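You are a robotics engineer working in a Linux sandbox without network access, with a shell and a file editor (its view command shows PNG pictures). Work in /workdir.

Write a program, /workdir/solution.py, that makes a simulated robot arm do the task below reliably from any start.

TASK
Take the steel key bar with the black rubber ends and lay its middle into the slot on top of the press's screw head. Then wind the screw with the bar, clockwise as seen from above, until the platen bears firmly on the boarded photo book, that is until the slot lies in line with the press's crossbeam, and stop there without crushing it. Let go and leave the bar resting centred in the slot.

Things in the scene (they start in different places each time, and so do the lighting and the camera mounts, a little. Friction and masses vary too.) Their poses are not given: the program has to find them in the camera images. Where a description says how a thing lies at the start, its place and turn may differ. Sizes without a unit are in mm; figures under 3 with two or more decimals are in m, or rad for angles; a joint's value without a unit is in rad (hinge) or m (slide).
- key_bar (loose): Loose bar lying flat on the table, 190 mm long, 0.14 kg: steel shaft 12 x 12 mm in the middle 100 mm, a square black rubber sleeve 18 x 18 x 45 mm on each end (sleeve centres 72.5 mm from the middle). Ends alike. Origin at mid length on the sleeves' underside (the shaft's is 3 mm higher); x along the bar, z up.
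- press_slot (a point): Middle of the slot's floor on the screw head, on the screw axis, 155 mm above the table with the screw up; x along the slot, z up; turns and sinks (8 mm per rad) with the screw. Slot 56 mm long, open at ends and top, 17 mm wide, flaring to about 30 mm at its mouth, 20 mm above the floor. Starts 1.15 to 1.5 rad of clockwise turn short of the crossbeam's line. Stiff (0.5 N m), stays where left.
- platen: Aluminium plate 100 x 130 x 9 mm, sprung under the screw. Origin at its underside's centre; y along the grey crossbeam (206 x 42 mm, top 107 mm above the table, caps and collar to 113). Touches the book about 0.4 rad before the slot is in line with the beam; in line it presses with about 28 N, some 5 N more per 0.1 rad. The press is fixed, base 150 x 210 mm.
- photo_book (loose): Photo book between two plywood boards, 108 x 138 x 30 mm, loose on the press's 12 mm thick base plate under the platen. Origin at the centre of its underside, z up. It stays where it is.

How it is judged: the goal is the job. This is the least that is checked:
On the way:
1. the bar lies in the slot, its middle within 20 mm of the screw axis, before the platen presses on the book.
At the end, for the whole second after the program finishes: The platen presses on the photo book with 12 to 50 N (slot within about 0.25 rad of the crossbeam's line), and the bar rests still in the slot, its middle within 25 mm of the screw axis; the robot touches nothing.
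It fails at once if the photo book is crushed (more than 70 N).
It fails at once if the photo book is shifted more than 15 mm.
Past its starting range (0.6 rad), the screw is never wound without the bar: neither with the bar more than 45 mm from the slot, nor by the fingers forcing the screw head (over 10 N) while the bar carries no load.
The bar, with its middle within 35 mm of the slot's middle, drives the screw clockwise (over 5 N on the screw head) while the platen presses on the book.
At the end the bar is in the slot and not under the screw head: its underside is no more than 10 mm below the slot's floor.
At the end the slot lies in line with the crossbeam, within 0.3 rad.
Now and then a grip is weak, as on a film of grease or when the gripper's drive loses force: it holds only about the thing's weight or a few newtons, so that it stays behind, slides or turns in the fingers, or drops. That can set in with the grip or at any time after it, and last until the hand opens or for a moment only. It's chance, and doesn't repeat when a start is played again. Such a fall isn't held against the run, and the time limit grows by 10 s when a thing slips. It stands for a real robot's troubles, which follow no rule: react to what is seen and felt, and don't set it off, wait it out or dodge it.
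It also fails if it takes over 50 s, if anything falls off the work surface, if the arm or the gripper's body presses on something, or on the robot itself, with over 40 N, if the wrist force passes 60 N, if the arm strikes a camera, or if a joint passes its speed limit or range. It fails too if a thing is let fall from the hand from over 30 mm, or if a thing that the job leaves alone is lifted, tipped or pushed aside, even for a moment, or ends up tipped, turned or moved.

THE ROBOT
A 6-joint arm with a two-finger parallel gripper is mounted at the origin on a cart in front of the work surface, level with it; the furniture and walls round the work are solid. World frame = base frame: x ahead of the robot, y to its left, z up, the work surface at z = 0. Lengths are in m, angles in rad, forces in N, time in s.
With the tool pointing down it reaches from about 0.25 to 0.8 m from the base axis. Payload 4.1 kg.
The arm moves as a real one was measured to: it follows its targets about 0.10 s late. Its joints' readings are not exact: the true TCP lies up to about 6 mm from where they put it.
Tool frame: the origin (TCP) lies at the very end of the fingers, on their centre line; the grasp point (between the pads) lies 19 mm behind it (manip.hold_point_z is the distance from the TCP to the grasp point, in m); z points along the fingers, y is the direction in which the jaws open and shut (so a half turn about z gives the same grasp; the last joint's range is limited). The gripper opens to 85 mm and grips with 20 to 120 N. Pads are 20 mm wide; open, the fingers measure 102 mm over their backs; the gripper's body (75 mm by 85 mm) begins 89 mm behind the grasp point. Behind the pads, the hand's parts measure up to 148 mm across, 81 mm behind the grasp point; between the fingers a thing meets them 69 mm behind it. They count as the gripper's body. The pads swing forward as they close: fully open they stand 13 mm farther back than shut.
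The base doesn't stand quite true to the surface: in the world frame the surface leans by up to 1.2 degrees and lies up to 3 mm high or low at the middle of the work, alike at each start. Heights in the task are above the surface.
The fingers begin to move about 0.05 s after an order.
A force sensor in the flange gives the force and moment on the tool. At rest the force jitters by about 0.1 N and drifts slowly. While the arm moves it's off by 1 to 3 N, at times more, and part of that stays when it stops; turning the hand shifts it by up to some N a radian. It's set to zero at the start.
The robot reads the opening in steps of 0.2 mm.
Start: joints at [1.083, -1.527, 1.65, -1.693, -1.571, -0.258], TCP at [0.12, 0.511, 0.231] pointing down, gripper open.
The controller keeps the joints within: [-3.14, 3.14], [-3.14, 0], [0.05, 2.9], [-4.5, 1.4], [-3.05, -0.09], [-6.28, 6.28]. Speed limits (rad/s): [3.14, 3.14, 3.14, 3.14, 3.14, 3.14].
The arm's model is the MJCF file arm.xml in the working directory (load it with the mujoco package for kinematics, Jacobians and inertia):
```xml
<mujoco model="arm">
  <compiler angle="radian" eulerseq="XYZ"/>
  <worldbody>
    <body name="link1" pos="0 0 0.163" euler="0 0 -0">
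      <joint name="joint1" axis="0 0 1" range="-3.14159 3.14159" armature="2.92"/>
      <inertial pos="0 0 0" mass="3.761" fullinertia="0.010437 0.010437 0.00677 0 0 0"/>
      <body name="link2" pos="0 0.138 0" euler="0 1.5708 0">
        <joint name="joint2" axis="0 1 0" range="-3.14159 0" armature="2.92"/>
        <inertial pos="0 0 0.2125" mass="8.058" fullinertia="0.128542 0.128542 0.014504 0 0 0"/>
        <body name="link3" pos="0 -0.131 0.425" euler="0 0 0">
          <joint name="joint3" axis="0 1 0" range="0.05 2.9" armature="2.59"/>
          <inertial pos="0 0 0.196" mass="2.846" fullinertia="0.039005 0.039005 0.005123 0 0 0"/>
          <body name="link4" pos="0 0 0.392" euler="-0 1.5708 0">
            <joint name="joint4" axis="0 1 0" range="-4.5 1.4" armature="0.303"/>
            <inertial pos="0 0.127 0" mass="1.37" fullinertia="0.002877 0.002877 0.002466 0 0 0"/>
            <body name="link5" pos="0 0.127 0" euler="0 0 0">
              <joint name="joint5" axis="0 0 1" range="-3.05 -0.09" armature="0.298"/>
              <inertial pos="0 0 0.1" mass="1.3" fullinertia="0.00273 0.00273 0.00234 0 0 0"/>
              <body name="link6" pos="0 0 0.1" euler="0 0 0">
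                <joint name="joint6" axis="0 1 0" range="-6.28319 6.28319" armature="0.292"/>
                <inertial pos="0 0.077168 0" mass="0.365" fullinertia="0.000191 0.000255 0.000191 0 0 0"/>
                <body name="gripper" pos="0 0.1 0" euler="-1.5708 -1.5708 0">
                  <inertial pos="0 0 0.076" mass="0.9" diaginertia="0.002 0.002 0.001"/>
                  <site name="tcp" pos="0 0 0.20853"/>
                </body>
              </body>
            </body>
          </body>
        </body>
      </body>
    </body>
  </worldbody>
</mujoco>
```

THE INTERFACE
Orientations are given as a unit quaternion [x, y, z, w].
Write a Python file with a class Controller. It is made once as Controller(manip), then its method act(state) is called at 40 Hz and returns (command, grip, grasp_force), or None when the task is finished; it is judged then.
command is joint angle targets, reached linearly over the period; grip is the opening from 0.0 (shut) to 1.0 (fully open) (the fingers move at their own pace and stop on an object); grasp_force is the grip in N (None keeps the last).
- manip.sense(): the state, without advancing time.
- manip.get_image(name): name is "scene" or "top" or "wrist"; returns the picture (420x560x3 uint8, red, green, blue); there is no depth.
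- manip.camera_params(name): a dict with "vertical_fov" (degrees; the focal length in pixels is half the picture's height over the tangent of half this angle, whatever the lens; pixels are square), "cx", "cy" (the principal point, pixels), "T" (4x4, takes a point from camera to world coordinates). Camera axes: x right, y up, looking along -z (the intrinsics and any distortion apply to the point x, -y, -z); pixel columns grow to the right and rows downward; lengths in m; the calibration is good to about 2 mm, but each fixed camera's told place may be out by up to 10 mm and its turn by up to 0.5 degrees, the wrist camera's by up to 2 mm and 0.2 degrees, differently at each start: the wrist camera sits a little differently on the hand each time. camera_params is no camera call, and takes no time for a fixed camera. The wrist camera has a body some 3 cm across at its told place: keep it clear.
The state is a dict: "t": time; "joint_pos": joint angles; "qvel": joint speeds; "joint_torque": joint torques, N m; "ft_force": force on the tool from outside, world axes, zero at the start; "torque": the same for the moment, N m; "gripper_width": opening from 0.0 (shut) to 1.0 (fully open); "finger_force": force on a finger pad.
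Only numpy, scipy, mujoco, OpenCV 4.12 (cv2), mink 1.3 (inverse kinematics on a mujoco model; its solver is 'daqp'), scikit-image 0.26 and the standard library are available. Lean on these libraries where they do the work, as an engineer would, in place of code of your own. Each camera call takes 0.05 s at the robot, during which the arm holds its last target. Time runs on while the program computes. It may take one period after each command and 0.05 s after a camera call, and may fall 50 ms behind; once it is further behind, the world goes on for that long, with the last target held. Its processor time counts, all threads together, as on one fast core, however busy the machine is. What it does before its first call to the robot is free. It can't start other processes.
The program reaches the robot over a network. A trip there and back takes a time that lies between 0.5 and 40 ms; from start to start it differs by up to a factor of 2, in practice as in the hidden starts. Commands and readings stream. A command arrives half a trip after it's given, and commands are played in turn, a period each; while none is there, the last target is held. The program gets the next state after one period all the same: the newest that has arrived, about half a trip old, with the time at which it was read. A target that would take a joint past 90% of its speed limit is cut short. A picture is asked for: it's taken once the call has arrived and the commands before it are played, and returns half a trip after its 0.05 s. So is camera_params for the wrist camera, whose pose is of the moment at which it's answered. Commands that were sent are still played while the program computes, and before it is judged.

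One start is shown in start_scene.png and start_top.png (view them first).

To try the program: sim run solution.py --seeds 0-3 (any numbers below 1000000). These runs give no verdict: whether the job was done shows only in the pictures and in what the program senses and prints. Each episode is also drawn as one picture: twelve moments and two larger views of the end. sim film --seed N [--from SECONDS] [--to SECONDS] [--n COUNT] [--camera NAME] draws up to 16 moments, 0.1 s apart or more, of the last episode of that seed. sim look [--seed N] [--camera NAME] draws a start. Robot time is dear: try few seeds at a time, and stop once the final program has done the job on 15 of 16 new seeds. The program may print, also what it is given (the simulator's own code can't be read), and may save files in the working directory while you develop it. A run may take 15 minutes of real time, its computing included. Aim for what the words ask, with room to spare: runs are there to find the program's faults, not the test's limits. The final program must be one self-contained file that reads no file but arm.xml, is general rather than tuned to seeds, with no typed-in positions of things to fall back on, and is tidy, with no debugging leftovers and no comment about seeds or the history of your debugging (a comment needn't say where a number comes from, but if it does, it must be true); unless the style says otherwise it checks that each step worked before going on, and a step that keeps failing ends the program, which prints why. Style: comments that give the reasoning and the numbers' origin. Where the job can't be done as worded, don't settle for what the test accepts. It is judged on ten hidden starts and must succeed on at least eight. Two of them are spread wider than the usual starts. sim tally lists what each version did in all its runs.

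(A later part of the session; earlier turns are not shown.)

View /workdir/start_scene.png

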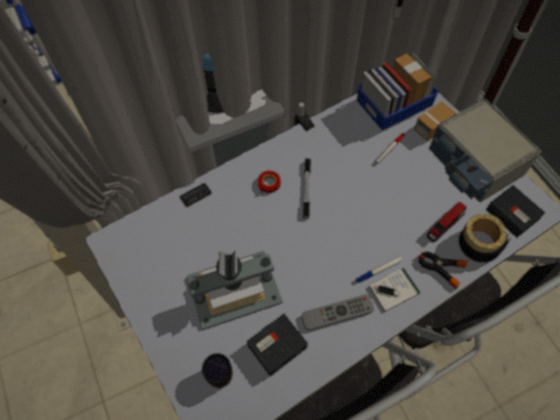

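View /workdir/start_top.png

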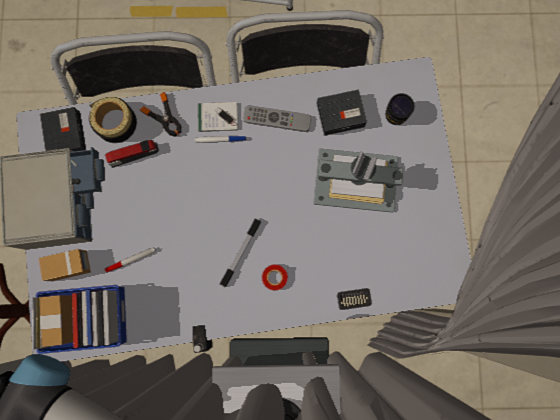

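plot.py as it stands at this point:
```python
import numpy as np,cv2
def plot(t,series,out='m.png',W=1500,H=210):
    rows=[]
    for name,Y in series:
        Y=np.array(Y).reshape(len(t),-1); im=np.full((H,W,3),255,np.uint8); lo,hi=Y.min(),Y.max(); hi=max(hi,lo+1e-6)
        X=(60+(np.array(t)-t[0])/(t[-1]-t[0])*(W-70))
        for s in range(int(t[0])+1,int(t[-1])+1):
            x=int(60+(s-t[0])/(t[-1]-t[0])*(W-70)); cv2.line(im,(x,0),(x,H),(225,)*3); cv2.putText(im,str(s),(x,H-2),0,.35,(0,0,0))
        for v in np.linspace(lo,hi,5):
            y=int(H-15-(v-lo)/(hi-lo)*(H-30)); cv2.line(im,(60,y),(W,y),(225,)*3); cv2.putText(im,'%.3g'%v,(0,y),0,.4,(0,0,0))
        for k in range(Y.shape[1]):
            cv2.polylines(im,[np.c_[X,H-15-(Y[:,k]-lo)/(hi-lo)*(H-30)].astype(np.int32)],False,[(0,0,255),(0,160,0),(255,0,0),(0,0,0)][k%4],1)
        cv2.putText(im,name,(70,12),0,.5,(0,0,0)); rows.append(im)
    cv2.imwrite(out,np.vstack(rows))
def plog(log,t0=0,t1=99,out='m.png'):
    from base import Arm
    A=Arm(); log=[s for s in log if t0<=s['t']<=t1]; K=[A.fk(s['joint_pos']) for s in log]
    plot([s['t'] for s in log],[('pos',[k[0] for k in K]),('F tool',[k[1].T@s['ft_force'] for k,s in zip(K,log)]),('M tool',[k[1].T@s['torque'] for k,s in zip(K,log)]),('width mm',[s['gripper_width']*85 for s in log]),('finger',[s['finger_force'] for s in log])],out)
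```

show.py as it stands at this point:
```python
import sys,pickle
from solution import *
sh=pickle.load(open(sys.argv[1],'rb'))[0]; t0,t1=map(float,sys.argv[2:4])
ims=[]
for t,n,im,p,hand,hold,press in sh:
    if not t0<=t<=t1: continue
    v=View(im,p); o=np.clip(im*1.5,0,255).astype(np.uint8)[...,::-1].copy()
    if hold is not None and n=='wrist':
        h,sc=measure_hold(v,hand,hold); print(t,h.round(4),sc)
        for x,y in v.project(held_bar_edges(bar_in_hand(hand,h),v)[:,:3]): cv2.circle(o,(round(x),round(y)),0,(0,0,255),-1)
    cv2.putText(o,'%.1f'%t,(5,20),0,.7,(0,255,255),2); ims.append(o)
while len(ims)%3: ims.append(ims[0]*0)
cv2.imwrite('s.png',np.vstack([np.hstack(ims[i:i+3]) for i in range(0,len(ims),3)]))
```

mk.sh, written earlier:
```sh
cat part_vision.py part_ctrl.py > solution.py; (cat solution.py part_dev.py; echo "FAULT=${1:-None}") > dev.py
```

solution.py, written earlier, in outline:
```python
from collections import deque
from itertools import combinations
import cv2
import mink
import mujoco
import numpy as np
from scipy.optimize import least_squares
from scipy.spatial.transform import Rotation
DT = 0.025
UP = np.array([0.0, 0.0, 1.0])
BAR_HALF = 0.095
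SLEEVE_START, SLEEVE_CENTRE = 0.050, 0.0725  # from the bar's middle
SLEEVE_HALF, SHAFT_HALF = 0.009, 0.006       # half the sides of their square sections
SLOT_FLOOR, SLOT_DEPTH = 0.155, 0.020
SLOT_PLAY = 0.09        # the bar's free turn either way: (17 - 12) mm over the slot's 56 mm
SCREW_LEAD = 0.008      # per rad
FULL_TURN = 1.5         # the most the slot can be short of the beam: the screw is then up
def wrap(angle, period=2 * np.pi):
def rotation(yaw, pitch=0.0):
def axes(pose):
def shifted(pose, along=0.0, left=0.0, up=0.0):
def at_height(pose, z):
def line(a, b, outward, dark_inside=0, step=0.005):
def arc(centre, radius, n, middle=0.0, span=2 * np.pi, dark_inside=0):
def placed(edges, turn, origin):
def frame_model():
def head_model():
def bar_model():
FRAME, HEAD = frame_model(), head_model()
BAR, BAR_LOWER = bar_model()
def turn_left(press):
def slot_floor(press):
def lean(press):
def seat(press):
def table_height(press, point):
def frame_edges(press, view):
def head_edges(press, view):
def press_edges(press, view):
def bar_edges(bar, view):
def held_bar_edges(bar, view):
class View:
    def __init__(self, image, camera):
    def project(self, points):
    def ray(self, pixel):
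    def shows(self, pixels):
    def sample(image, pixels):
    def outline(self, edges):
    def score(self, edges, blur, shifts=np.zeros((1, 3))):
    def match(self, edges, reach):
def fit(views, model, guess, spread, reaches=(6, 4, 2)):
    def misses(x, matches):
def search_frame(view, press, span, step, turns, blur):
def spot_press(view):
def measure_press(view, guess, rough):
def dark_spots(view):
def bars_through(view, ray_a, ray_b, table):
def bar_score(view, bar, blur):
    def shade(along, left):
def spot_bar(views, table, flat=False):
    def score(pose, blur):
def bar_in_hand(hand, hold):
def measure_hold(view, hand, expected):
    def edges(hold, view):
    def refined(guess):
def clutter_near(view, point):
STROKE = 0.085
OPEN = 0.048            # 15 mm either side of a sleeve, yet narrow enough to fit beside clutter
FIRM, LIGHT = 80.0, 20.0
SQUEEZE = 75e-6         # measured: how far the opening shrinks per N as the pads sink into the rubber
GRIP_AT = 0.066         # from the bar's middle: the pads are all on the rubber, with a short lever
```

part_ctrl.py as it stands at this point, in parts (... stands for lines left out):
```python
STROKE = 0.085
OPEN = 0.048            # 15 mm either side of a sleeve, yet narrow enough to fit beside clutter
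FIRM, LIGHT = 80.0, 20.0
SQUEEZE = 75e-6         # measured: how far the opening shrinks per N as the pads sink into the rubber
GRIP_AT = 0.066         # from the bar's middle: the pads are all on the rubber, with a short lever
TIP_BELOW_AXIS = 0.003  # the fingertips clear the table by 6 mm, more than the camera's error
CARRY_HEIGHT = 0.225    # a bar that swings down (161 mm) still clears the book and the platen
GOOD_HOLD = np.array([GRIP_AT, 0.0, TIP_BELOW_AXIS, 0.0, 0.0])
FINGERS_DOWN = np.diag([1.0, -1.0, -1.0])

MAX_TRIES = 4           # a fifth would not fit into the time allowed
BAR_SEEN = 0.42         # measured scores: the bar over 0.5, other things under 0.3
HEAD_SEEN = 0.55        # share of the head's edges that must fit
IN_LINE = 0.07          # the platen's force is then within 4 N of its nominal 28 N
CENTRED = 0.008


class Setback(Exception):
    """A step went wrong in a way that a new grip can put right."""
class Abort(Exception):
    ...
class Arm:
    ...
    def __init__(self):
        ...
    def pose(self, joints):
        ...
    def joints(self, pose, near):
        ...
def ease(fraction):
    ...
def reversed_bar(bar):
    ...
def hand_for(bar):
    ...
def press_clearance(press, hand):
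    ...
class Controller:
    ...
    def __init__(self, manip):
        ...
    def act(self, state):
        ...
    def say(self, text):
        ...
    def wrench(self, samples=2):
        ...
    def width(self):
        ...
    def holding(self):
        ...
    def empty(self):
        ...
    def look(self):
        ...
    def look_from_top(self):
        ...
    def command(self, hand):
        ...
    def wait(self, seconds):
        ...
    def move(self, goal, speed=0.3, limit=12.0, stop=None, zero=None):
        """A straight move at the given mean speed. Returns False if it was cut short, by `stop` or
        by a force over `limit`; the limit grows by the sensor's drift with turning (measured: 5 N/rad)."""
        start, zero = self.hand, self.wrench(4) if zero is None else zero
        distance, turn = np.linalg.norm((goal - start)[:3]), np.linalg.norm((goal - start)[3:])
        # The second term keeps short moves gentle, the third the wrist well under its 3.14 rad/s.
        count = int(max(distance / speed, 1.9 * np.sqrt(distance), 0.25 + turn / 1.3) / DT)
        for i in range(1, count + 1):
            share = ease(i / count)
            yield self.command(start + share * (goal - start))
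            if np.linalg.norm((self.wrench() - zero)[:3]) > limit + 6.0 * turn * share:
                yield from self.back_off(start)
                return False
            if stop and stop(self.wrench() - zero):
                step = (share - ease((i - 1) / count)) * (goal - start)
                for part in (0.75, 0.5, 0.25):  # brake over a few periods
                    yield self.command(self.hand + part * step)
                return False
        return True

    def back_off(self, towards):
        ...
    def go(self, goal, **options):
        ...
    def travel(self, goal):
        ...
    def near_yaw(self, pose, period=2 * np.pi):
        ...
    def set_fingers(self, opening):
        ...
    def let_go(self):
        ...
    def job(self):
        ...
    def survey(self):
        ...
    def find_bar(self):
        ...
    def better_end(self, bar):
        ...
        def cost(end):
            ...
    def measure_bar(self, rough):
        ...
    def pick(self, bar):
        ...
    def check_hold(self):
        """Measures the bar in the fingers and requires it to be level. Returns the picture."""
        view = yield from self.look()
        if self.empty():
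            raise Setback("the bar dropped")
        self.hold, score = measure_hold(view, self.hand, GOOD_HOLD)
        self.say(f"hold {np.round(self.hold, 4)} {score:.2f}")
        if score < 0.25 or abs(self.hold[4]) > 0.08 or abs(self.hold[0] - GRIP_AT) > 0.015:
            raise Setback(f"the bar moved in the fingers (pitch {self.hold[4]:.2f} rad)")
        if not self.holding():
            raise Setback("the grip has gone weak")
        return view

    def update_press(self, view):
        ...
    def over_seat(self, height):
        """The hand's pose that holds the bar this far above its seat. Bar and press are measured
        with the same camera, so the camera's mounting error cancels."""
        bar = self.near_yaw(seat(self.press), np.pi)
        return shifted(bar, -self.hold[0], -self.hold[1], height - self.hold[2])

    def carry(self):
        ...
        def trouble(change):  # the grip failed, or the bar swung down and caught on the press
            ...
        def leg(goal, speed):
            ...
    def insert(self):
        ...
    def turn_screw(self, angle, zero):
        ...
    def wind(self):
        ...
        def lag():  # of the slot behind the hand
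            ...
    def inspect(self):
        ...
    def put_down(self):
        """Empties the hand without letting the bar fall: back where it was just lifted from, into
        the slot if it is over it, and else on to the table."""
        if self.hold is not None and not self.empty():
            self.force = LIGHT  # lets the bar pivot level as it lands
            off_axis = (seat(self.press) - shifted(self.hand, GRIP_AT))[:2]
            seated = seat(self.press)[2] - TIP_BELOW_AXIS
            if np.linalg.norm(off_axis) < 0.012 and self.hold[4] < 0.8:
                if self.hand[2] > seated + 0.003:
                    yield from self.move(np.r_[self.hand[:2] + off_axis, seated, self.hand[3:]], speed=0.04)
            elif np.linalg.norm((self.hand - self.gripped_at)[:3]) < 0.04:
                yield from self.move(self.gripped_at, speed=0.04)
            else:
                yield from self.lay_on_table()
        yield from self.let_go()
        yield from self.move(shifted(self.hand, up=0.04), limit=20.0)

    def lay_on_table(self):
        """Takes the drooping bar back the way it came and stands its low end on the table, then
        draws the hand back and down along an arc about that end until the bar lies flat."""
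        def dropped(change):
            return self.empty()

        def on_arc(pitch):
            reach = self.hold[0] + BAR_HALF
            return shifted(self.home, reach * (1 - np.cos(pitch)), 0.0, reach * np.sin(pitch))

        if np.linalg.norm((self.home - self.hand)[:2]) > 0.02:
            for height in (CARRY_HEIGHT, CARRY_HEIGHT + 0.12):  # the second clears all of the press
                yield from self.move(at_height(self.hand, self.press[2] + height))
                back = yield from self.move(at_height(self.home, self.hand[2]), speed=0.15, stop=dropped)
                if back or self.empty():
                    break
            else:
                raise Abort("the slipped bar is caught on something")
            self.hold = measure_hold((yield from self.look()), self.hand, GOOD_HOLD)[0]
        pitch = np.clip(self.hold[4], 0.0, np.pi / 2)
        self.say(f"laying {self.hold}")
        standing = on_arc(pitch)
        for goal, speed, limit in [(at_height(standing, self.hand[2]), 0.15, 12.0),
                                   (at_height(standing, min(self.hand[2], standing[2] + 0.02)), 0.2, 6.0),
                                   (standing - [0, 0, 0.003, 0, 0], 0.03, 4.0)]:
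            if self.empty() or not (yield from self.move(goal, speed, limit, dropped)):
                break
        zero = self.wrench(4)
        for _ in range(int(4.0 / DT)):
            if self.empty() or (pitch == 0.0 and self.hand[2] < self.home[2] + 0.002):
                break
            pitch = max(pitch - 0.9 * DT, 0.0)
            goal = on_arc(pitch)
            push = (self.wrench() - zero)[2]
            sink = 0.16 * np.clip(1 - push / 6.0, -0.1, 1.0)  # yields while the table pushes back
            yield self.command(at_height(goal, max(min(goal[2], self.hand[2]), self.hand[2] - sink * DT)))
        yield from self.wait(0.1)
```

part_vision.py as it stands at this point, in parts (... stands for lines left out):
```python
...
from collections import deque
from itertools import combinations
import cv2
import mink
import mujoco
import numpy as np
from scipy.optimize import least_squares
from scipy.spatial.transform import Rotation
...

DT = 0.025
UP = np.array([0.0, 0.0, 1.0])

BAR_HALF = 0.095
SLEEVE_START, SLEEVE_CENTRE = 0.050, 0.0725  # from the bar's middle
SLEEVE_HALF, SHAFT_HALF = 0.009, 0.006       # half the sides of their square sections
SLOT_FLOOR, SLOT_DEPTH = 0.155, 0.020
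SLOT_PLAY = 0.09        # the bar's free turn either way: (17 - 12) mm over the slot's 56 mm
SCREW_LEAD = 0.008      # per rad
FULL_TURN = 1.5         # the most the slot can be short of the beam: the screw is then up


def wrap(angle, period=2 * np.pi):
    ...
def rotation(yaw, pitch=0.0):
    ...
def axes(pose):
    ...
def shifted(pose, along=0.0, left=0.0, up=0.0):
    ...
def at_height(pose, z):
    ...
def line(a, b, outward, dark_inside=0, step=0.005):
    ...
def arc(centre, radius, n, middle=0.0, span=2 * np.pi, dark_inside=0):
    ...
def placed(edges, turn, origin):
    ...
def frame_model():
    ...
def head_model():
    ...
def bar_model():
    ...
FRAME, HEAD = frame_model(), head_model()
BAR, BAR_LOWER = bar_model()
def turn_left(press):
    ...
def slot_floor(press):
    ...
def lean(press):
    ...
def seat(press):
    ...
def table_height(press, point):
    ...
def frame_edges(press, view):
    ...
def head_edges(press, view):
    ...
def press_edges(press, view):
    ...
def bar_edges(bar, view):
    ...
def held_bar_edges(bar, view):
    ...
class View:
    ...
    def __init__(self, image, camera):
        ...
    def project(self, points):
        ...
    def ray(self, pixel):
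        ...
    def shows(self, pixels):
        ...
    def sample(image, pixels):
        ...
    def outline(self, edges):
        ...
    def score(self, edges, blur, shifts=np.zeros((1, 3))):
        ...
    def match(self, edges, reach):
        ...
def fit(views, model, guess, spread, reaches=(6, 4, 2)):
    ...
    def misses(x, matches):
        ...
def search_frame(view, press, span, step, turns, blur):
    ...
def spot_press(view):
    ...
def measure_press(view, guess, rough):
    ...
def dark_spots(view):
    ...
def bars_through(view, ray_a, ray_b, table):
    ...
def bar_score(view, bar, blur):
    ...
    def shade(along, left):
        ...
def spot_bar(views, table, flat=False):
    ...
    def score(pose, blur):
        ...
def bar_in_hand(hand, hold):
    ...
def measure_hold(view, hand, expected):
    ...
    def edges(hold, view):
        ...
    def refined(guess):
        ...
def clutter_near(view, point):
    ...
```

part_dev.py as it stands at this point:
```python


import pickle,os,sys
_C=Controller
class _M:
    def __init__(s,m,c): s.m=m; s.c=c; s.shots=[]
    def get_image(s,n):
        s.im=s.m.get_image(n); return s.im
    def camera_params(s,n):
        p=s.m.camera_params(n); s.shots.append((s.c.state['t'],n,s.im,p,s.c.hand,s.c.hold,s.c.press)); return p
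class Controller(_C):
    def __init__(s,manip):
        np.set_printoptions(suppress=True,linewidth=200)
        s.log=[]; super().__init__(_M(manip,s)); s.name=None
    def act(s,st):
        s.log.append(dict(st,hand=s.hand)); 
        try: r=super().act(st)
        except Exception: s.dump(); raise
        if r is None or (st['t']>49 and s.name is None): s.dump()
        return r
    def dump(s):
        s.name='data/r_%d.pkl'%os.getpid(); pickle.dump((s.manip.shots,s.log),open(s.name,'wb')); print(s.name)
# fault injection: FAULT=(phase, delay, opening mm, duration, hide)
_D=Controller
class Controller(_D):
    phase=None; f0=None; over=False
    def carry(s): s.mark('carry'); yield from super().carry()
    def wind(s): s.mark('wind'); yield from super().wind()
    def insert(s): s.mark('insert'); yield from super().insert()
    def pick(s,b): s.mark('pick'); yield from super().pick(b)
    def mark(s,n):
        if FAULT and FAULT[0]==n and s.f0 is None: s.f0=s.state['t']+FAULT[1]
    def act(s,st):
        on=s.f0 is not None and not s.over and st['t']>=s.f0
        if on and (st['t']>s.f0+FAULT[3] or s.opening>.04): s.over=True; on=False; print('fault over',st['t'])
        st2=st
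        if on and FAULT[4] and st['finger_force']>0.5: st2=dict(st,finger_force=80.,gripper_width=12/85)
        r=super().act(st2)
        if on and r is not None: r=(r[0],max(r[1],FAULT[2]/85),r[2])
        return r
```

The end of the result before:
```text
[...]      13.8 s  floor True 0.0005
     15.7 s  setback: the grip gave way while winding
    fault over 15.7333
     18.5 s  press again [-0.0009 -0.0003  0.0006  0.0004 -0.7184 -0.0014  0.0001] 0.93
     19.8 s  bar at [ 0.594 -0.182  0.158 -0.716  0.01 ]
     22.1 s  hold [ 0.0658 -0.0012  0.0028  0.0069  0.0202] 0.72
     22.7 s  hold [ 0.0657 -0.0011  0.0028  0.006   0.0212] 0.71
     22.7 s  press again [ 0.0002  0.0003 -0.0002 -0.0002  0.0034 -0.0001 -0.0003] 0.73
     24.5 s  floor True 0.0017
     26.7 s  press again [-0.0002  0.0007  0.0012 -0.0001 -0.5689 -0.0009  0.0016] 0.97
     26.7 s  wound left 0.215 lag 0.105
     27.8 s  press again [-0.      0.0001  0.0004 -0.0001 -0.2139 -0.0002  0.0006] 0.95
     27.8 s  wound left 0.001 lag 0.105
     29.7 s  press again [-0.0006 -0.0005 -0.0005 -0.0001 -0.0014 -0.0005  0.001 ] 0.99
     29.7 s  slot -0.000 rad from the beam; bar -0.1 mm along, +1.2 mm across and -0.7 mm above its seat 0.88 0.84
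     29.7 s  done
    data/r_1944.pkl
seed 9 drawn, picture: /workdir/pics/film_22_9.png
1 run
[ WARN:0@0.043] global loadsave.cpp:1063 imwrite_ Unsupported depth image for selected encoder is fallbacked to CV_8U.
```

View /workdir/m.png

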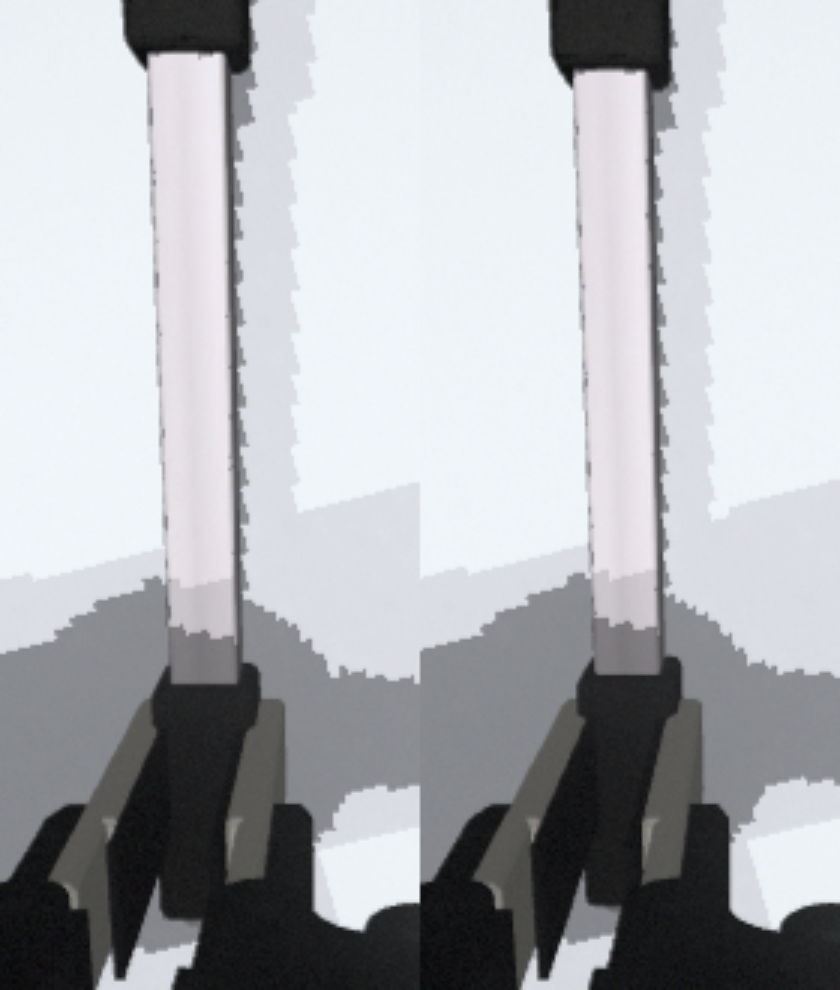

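```bash
cd /workdir; python -c "
from plot import *
import pickle
print([(round(s['t'],2),round(s['gripper_width']*85,1),round(s['finger_force'])) for s in pickle.load(open('data/r_1857.pkl','rb'))[1] if s['t']>7.6])
plog(pickle.load(open('data/r_1921.pkl','rb'))[1],8,17)"; sim film --seed 4 --from 9 --to 16.5 --n 16; python show.py data/r_1921.pkl 9 23
```

View /workdir/m.png

View /workdir/s.png

```text
[(7.62, 16.0, 26), (7.64, 15.1, 36), (7.67, 14.4, 47), (7.69, 13.4, 57), (7.72, 12.7, 68), (7.74, 11.8, 79), (7.77, 11.8, 79), (7.79, 11.8, 79), (7.82, 11.8, 79), (7.84, 11.8, 79), (7.87, 11.8, 79), (7.89, 11.8, 79), (7.92, 11.8, 79), (7.94, 11.8, 79), (7.97, 11.8, 79), (7.99, 11.8, 79), (8.02, 11.8, 79), (8.04, 11.8, 79), (8.07, 11.8, 79), (8.09, 11.8, 79), (8.12, 11.8, 79), (8.14, 11.8, 79), (8.17, 11.8, 78), (8.19, 11.0, 82), (8.22, 11.0, 82), (8.24, 11.0, 82), (8.27, 11.0, 82), (8.29, 11.0, 82), (8.32, 11.0, 82), (8.34, 11.0, 82), (8.37, 11.0, 82), (8.39, 11.0, 82), (8.42, 11.0, 82), (8.44, 11.0, 82), (8.47, 11.0, 82), (8.49, 11.0, 82)]
picture: /workdir/pics/part_1_4.png
9.5917 [1.0140e-01 3.6000e-03 2.9000e-03 5.0000e-04 1.8434e+00] 0.23837167394784498
```

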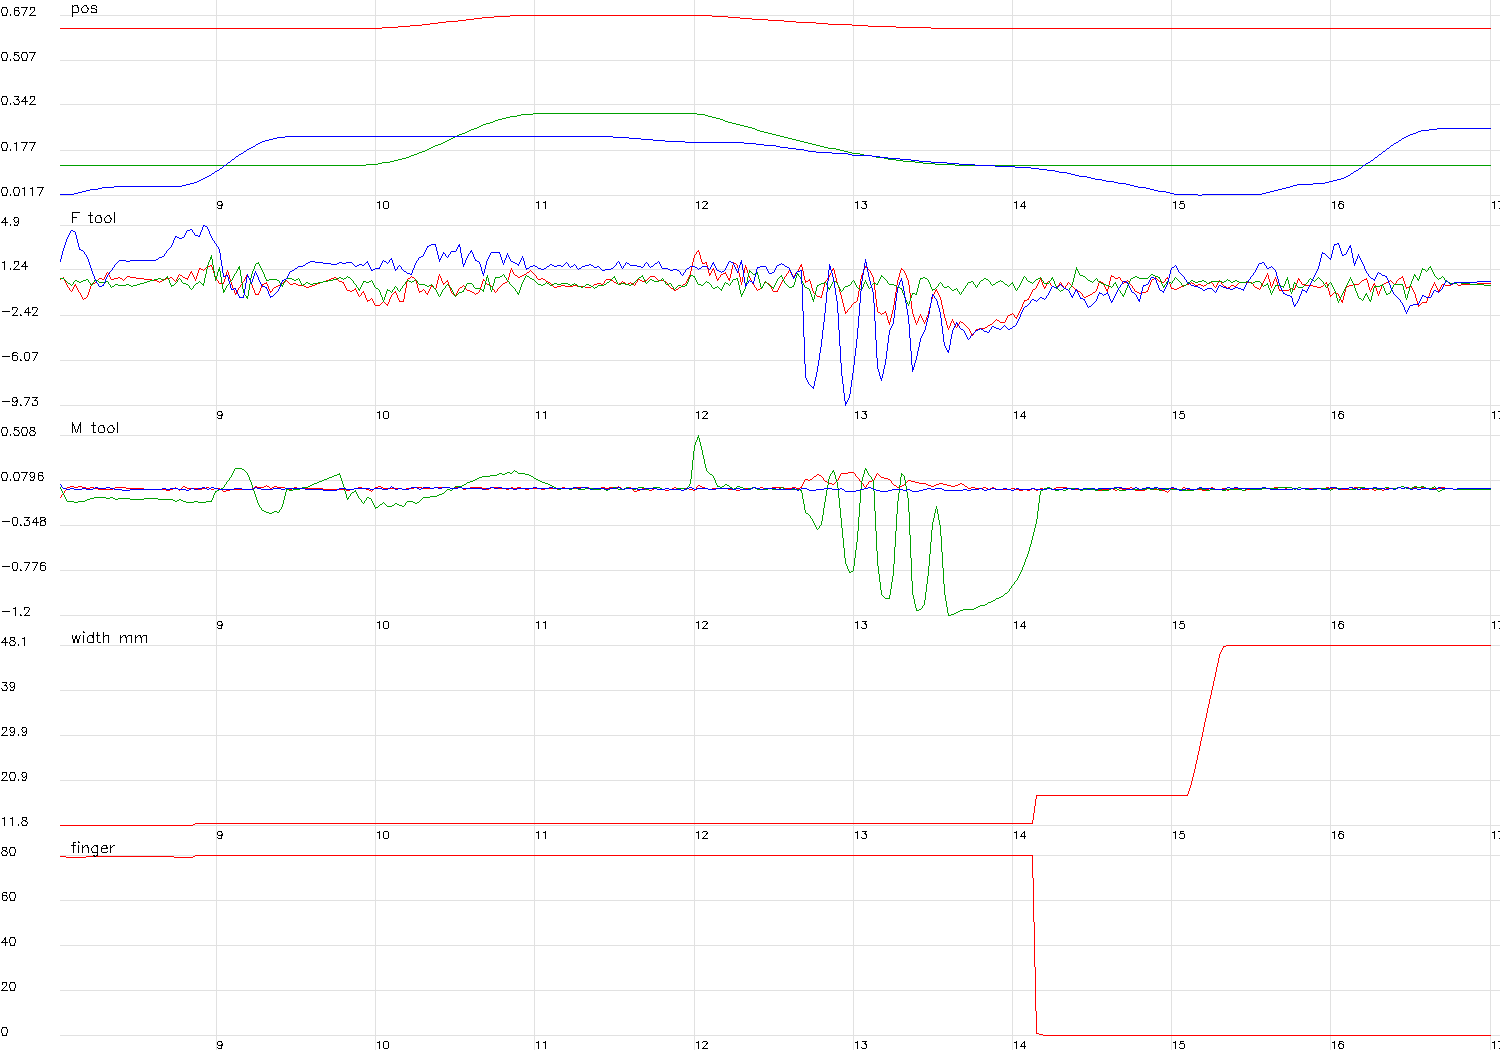

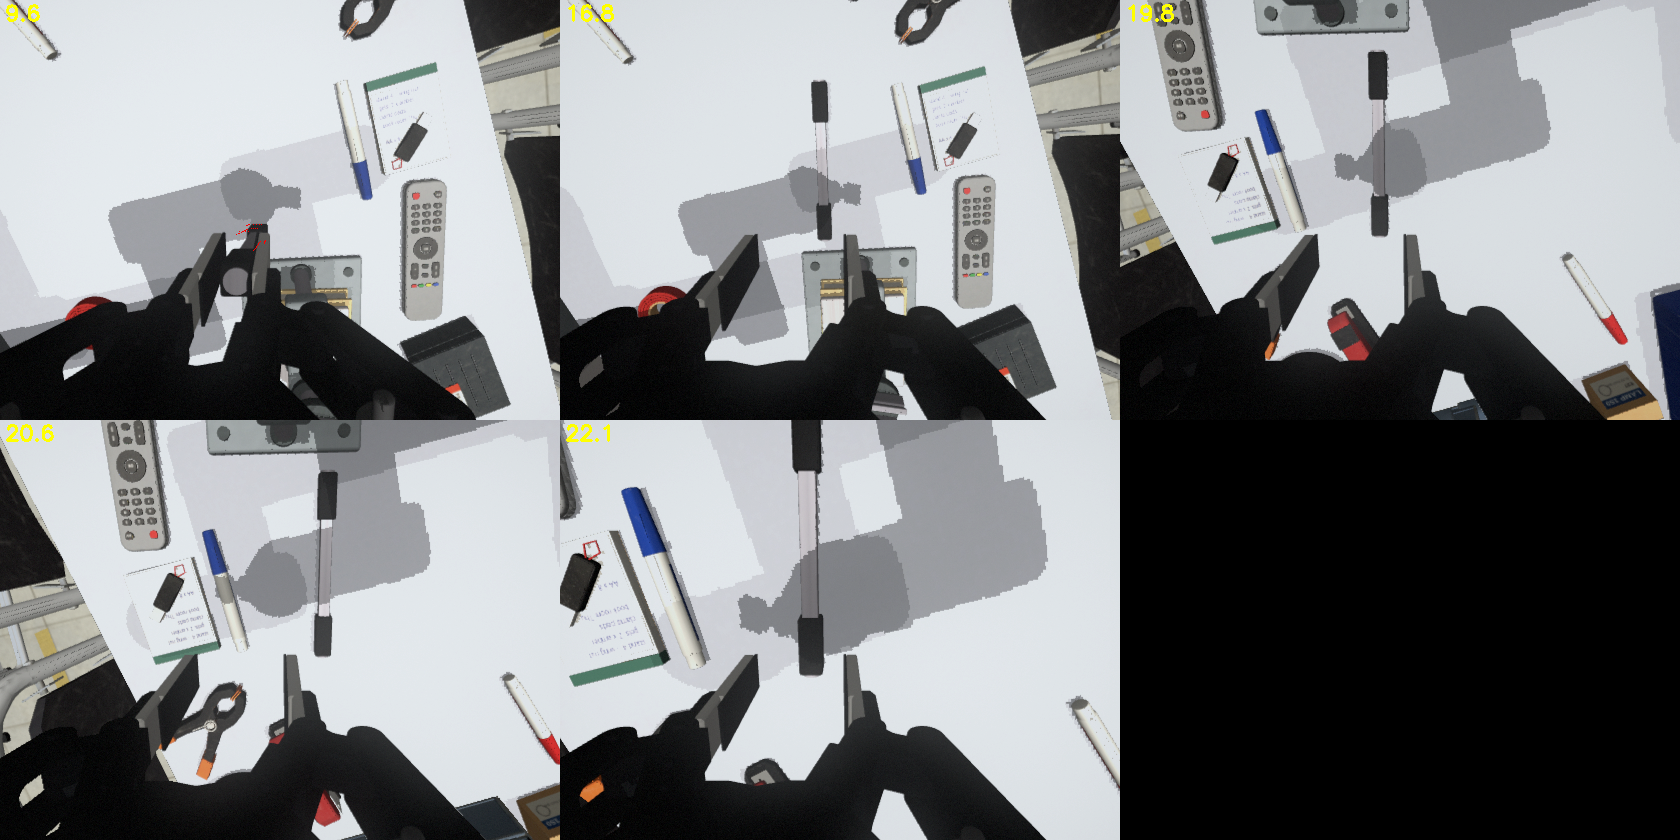

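View /workdir/pics/part_1_4.png

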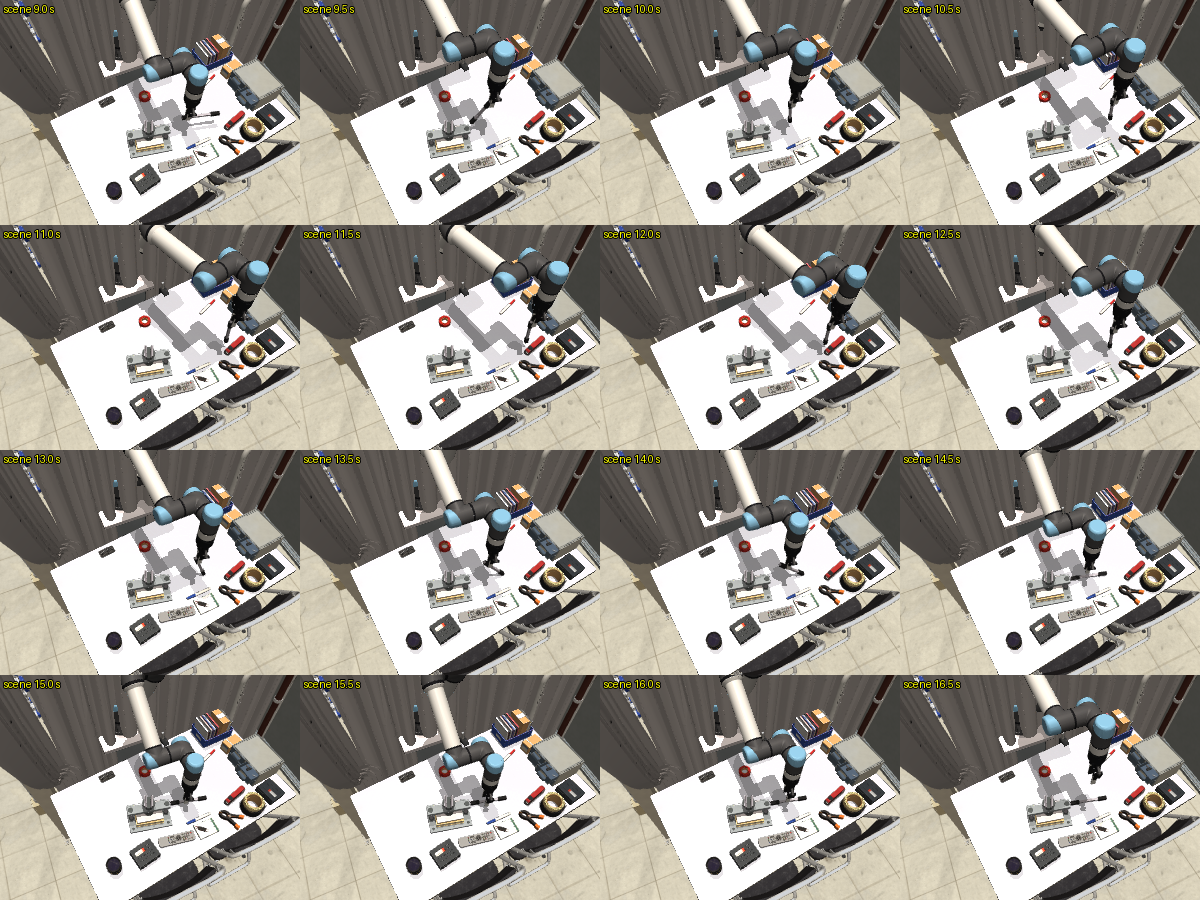

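```bash
cd /workdir; python - <<'E'
s=open('part_ctrl.py').read()
def rep(a,b):
    global s
    assert s.count(a)==1,(s.count(a),a); s=s.replace(a,b)
def between(a,b,new):
    global s
    i=s.index(a); j=s.index(b,i) if b else len(s); s=s[:i]+new+s[j:]
rep("0.25 + turn / 1.3","0.25 + turn / 1.2")
rep("            self.force = LIGHT  # lets the bar pivot level as it lands\n","")
rep("self.hand[3:]], speed=0.04)","self.hand[3:]], 0.04, 25.0)")
rep("self.move(self.gripped_at, speed=0.04)","self.move(self.gripped_at, 0.04, 25.0)")
rep('''        return shifted(bar, -self.hold[0], -self.hold[1], height - self.hold[2])''','''        along, left, up, _, pitch = self.hold
        droop = pitch * along + abs(pitch) * SLOT_HALF_LENGTH  # at the end of the slot that it meets first
        return shifted(bar, -along, -left, height - up + droop)''')
rep("if score < 0.25 or abs","if score < HOLD_SEEN or abs")
rep("HEAD_SEEN = 0.55 ","HOLD_SEEN = 0.3         # measured scores: a bar held level over 0.4\nHEAD_SEEN = 0.55 ")
between("    def lay_on_table",None,'''    def lay_on_table(self):
        """Takes the drooping bar back the way it came and stands its low end on the table, then
        draws the hand back and down along an arc about that end until the bar lies flat. All of
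        this happens within the outline that the bar had at the start."""
        def dropped(change):
            return self.empty()

        if np.linalg.norm((self.home - self.hand)[:2]) > 0.02:
            for height in (CARRY_HEIGHT, CARRY_HEIGHT + 0.12):  # the second clears all of the press
                yield from self.move(at_height(self.hand, self.press[2] + height))
                back = yield from self.move(at_height(self.home, self.hand[2]), speed=0.15, stop=dropped)
                if back or self.empty():
                    break
            else:
                raise Abort("the slipped bar is caught on something")
        yield from self.wait(0.3)  # for the swinging to die down
        hold, score = measure_hold((yield from self.look()), self.hand, GOOD_HOLD)
        # A bar that hangs straight down is mostly hidden by the fingers.
        pitch = np.clip(hold[4], 0.0, np.pi / 2) if score > HOLD_SEEN else np.pi / 2
        self.say(f"laying {hold} {score}")
        reach = GRIP_AT + BAR_HALF
        tip = shifted(self.home, reach - 0.01)

        def on_arc(radius):
            return shifted(tip, -radius * np.cos(pitch), 0.0, radius * np.sin(pitch))

        # It may have slid out by up to 30 mm, so the last part of the way down is felt.
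        standing = on_arc(reach)
        for goal, speed in [(at_height(standing, self.hand[2]), 0.12),
                            (at_height(standing, min(self.hand[2], standing[2] + 0.03)), 0.15)]:
            yield from self.move(goal, speed, 8.0, dropped)
            if self.empty():
                return
        yield from self.wait(0.15)
        zero = self.wrench(4)
        while (self.wrench() - zero)[2] < 2.0 and self.hand[2] > standing[2] - 0.005 * np.sin(pitch):
            yield self.command(self.hand - [0, 0, 0.03 * DT, 0, 0])
            if self.empty():
                return
        self.force = LIGHT  # lets the bar pivot as the table lifts its end
        radius, pitch = np.linalg.norm((self.hand - tip)[:3]), np.arctan2(
            self.hand[2] - tip[2], np.linalg.norm((self.hand - tip)[:2]))
        rate = 0.0
        while pitch > 0.0 and not self.empty():
            rate = min(rate + 3.0 * DT, 0.9, 0.15 + 3.0 * pitch)
            pitch = max(pitch - rate * DT, 0.0)
            push = (self.wrench() - zero)[:3] @ (self.hand - tip)[:3] / radius
            radius += np.clip(0.004 * (push - 2.0), -0.004, 0.04) * DT  # keeps a light push on the end
            yield self.command(on_arc(radius))
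        yield from self.wait(0.1)
''')
open('part_ctrl.py','w').write(s)
s=open('part_vision.py').read()
rep("SLOT_FLOOR, SLOT_DEPTH = 0.155, 0.020","SLOT_FLOOR, SLOT_DEPTH, SLOT_HALF_LENGTH = 0.155, 0.020, 0.028")
open('part_vision.py','w').write(s)
s=open('part_dev.py').read()
rep("or s.opening>.04)","or s.opening>.04 or (st['t']>s.f0+.4 and st['finger_force']==0))")
open('part_dev.py','w').write(s)
E
cat > f.sh <<'E'
sh mk.sh "$1"; sim run dev.py --seeds $2 | grep -v "press again\|wound left"
E
sh f.sh "('carry',0.4,17.7,99,True)" 4; sh f.sh "('carry',2.0,17.7,0.25,True)" 10;  sh f.sh "('carry',1.95,30,0.3,False)" 11
```

```text
seed 4: ran (46.17 s, 1.85 s of it while the program computed)
  peaks (forces smoothed over 0.04 s; joint_speed as a share of its limit): {'wrist_N': 9.47, 'joint_speed': 0.68}
  printed:
      3.2 s  press at [ 0.62  -0.087  0.001], 1.35 rad to wind
      6.3 s  bar at [0.639 0.184 0.013 1.316 0.   ]
      8.2 s  setback: no firm grip on a sleeve: 17 mm, 17 N
     11.8 s  bar at [0.639 0.184 0.013 1.314 0.   ]
     14.1 s  hold [ 0.0668 -0.      0.003   0.0008 -0.0083] 0.83
     15.3 s  hold [ 0.0465 -0.0003  0.0031 -0.0001  1.7314] 0.24
     15.3 s  setback: the bar moved in the fingers (pitch 1.73 rad)
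     15.9 s  laying [ 0.0532954  -0.00158408  0.00292901 -0.00104071  1.51390212] 0.8254686200556497
    fault over 20.8083
     30.4 s  bar at [0.632 0.159 0.013 1.316 0.   ]
     32.8 s  hold [ 0.0665 -0.      0.003   0.0005 -0.0016] 0.80
     33.9 s  hold [ 0.0665 -0.      0.003   0.001  -0.0002] 0.79
     35.9 s  hold [ 0.0665 -0.0002  0.003   0.0012  0.0055] 0.69
     36.6 s  hold [ 0.0665 -0.0003  0.003   0.0014  0.004 ] 0.73
     38.5 s  floor True 0.0009
     44.7 s  slot -0.003 rad from the beam; bar -0.4 mm along, +0.7 mm across and -0.6 mm above its seat 0.90 0.87
     44.7 s  done
    data/r_2044.pkl
seed 4 drawn, picture: /workdir/pics/film_23_4.png
1 run
seed 10: stopped at 50.00 s: out of time (50.0 s, 2.14 s of it while the program computed)
  peaks (forces smoothed over 0.04 s; joint_speed as a share of its limit): {'wrist_N': 11.78, 'joint_speed': 0.73}
  printed:
      3.0 s  press at [ 0.527 -0.067  0.001], 1.30 rad to wind
      5.3 s  bar at [ 0.651  0.16   0.013 -1.202  0.   ]
      7.7 s  hold [ 0.0654  0.0012  0.004  -0.0033 -0.0011] 0.85
      8.8 s  hold [ 0.0653  0.0011  0.0033 -0.0017 -0.0146] 0.74
    fault over 9.9417
     10.2 s  hold [0.0561 0.0019 0.0027 0.0097 0.9308] 0.68
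     10.2 s  setback: the bar moved in the fingers (pitch 0.93 rad)
     12.8 s  laying [ 0.0616375   0.00079781  0.00277845 -0.00005116  0.97791865] 0.8156137341318006
     21.8 s  bar at [ 0.646  0.176  0.014 -1.199  0.   ]
     23.6 s  setback: no firm grip on a sleeve: 17 mm, 15 N
     28.5 s  bar at [ 0.647  0.177  0.014 -1.201  0.   ]
     30.9 s  hold [ 0.0651  0.0012  0.0043 -0.0035  0.0013] 0.83
     32.0 s  hold [ 0.065   0.0011  0.0034 -0.002  -0.0156] 0.79
     33.9 s  hold [ 0.0649  0.0007  0.004  -0.0001 -0.0037] 0.71
     34.6 s  hold [ 0.0649  0.0007  0.0041 -0.0003 -0.0022] 0.69
     36.5 s  floor True 0.0009
     39.7 s  setback: the slot isn't following the bar
     48.9 s  bar at [ 0.528 -0.072  0.155 -1.612  0.047]
    data/r_2070.pkl
seed 10 drawn, picture: /workdir/pics/film_24_10.png
1 run
seed 11: ran (31.01 s, 1.78 s of it while the program computed)
  peaks (forces smoothed over 0.04 s; joint_speed as a share of its limit): {'wrist_N': 9.8, 'joint_speed': 0.68}
  printed:
      3.0 s  press at [ 0.518 -0.038  0.002], 1.27 rad to wind
      5.4 s  bar at [ 0.644  0.201  0.013 -1.16   0.   ]
      7.7 s  hold [ 0.0649 -0.0006  0.004  -0.0005 -0.0345] 0.63
      8.8 s  hold [ 0.0648 -0.0006  0.0032 -0.0003 -0.0519] 0.62
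    fault over 10.0
     10.1 s  hold [ 0.0565  0.0005  0.003  -0.0002  1.4128] 0.33
     10.1 s  setback: the bar moved in the fingers (pitch 1.41 rad)
     11.0 s  laying [ 0.04890095 -0.00228301  0.00309226 -0.00003165  1.67505786] 0.11207072965090632
     15.9 s  bar at [ 0.646  0.119  0.013 -0.681  0.   ]
     18.2 s  hold [ 0.0655 -0.0005  0.0031  0.001  -0.0267] 0.63
     19.4 s  hold [ 0.0656 -0.0004  0.0037 -0.     -0.0153] 0.66
     20.7 s  hold [ 0.0655 -0.0007  0.0035  0.0001 -0.019 ] 0.70
     21.5 s  hold [ 0.0655 -0.0007  0.0033  0.0008 -0.0226] 0.77
     23.4 s  floor True 0.0003
     29.5 s  slot -0.011 rad from the beam; bar +1.4 mm along, +0.8 mm across and -1.1 mm above its seat 0.88 0.93
     29.5 s  done
    data/r_2097.pkl
seed 11 drawn, picture: /workdir/pics/film_25_11.png
1 run
```

```bash
cd /workdir; python - <<'E'
from plot import *
from solution import *
import pickle
np.set_printoptions(precision=4,suppress=True,linewidth=160)
for f,a,b in(('2044',7.3,8.4),('2070',22.7,23.8)):
    print([(round(s['t'],2),round(s['gripper_width']*85,1),round(s['finger_force'])) for s in pickle.load(open(f'data/r_{f}.pkl','rb'))[1] if a<s['t']<b])
sh,L=pickle.load(open('data/r_2070.pkl','rb'))
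for x in sh:
    if 39<x[0]<40: print(x[4],x[6],measure_press(View(x[2],x[3]),x[6],False))
plog(L,9,25)
E
python show.py data/r_2070.pkl 39 50
```

View /workdir/m.png

View /workdir/s.png

```text
[(7.31, 48.1, 0), (7.33, 48.1, 0), (7.36, 48.1, 0), (7.38, 45.7, 0), (7.41, 42.0, 0), (7.43, 38.3, 0), (7.46, 34.6, 0), (7.48, 30.9, 0), (7.51, 27.3, 0), (7.53, 24.3, 0), (7.56, 23.0, 0), (7.58, 21.7, 0), (7.61, 20.8, 0), (7.63, 19.7, 0), (7.66, 18.6, 0), (7.68, 17.7, 4), (7.71, 16.8, 15), (7.73, 16.0, 26), (7.76, 15.1, 36), (7.78, 14.4, 47), (7.81, 13.4, 57), (7.83, 12.7, 68), (7.86, 11.8, 79), (7.88, 11.8, 79), (7.91, 11.8, 79), (7.93, 11.8, 79), (7.96, 11.8, 79), (7.98, 11.8, 79), (8.01, 11.8, 79), (8.03, 14.0, 52), (8.06, 16.6, 17), (8.08, 16.6, 17), (8.11, 16.6, 17), (8.13, 16.6, 17), (8.16, 16.6, 17), (8.18, 16.6, 18), (8.21, 16.4, 21), (8.23, 18.8, 0), (8.26, 22.3, 0), (8.28, 26.0, 0), (8.31, 29.6, 0), (8.33, 33.3, 0), (8.36, 37.2, 0), (8.38, 40.9, 0)]
[(22.72, 48.1, 0), (22.74, 48.1, 0), (22.77, 48.1, 0), (22.79, 48.1, 0), (22.82, 48.1, 0), (22.84, 48.1, 0), (22.87, 45.7, 0), (22.89, 42.0, 0), (22.92, 38.3, 0), (22.94, 34.6, 0), (22.97, 30.9, 0), (22.99, 27.3, 0), (23.02, 24.3, 0), (23.04, 23.0, 0), (23.07, 21.7, 0), (23.09, 20.8, 0), (23.12, 19.7, 0), (23.14, 18.6, 0), (23.17, 17.7, 4), (23.19, 16.8, 15), (23.22, 16.0, 26), (23.24, 15.1, 37), (23.27, 14.4, 48), (23.29, 13.4, 59), (23.32, 12.7, 70), (23.34, 12.0, 79), (23.37, 12.0, 79), (23.39, 12.0, 79), (23.42, 12.0, 79), (23.44, 16.2, 25), (23.47, 16.8, 15), (23.49, 16.8, 15), (23.52, 16.8, 15), (23.54, 16.8, 15), (23.57, 16.8, 15), (23.59, 16.8, 15), (23.62, 16.6, 17), (23.64, 19.1, 0), (23.67, 22.6, 0), (23.69, 26.3, 0), (23.72, 30.0, 0), (23.74, 33.7, 0), (23.77, 37.4, 0), (23.79, 41.2, 0)]
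[ 0.5348 -0.0041  0.1498 -1.639   0.    ] [ 0.5276 -0.0672  0.0013 -1.749  -0.4487  0.0093  0.0096] (array([ 0.5303, -0.0678,  0.0017, -1.7487, -1.5145,  0.009 ,  0.006 ]), np.float64(0.54))
39.675 [ 0.0651  0.0005  0.0041  0.0011 -0.0245] 0.7519760604959477
```

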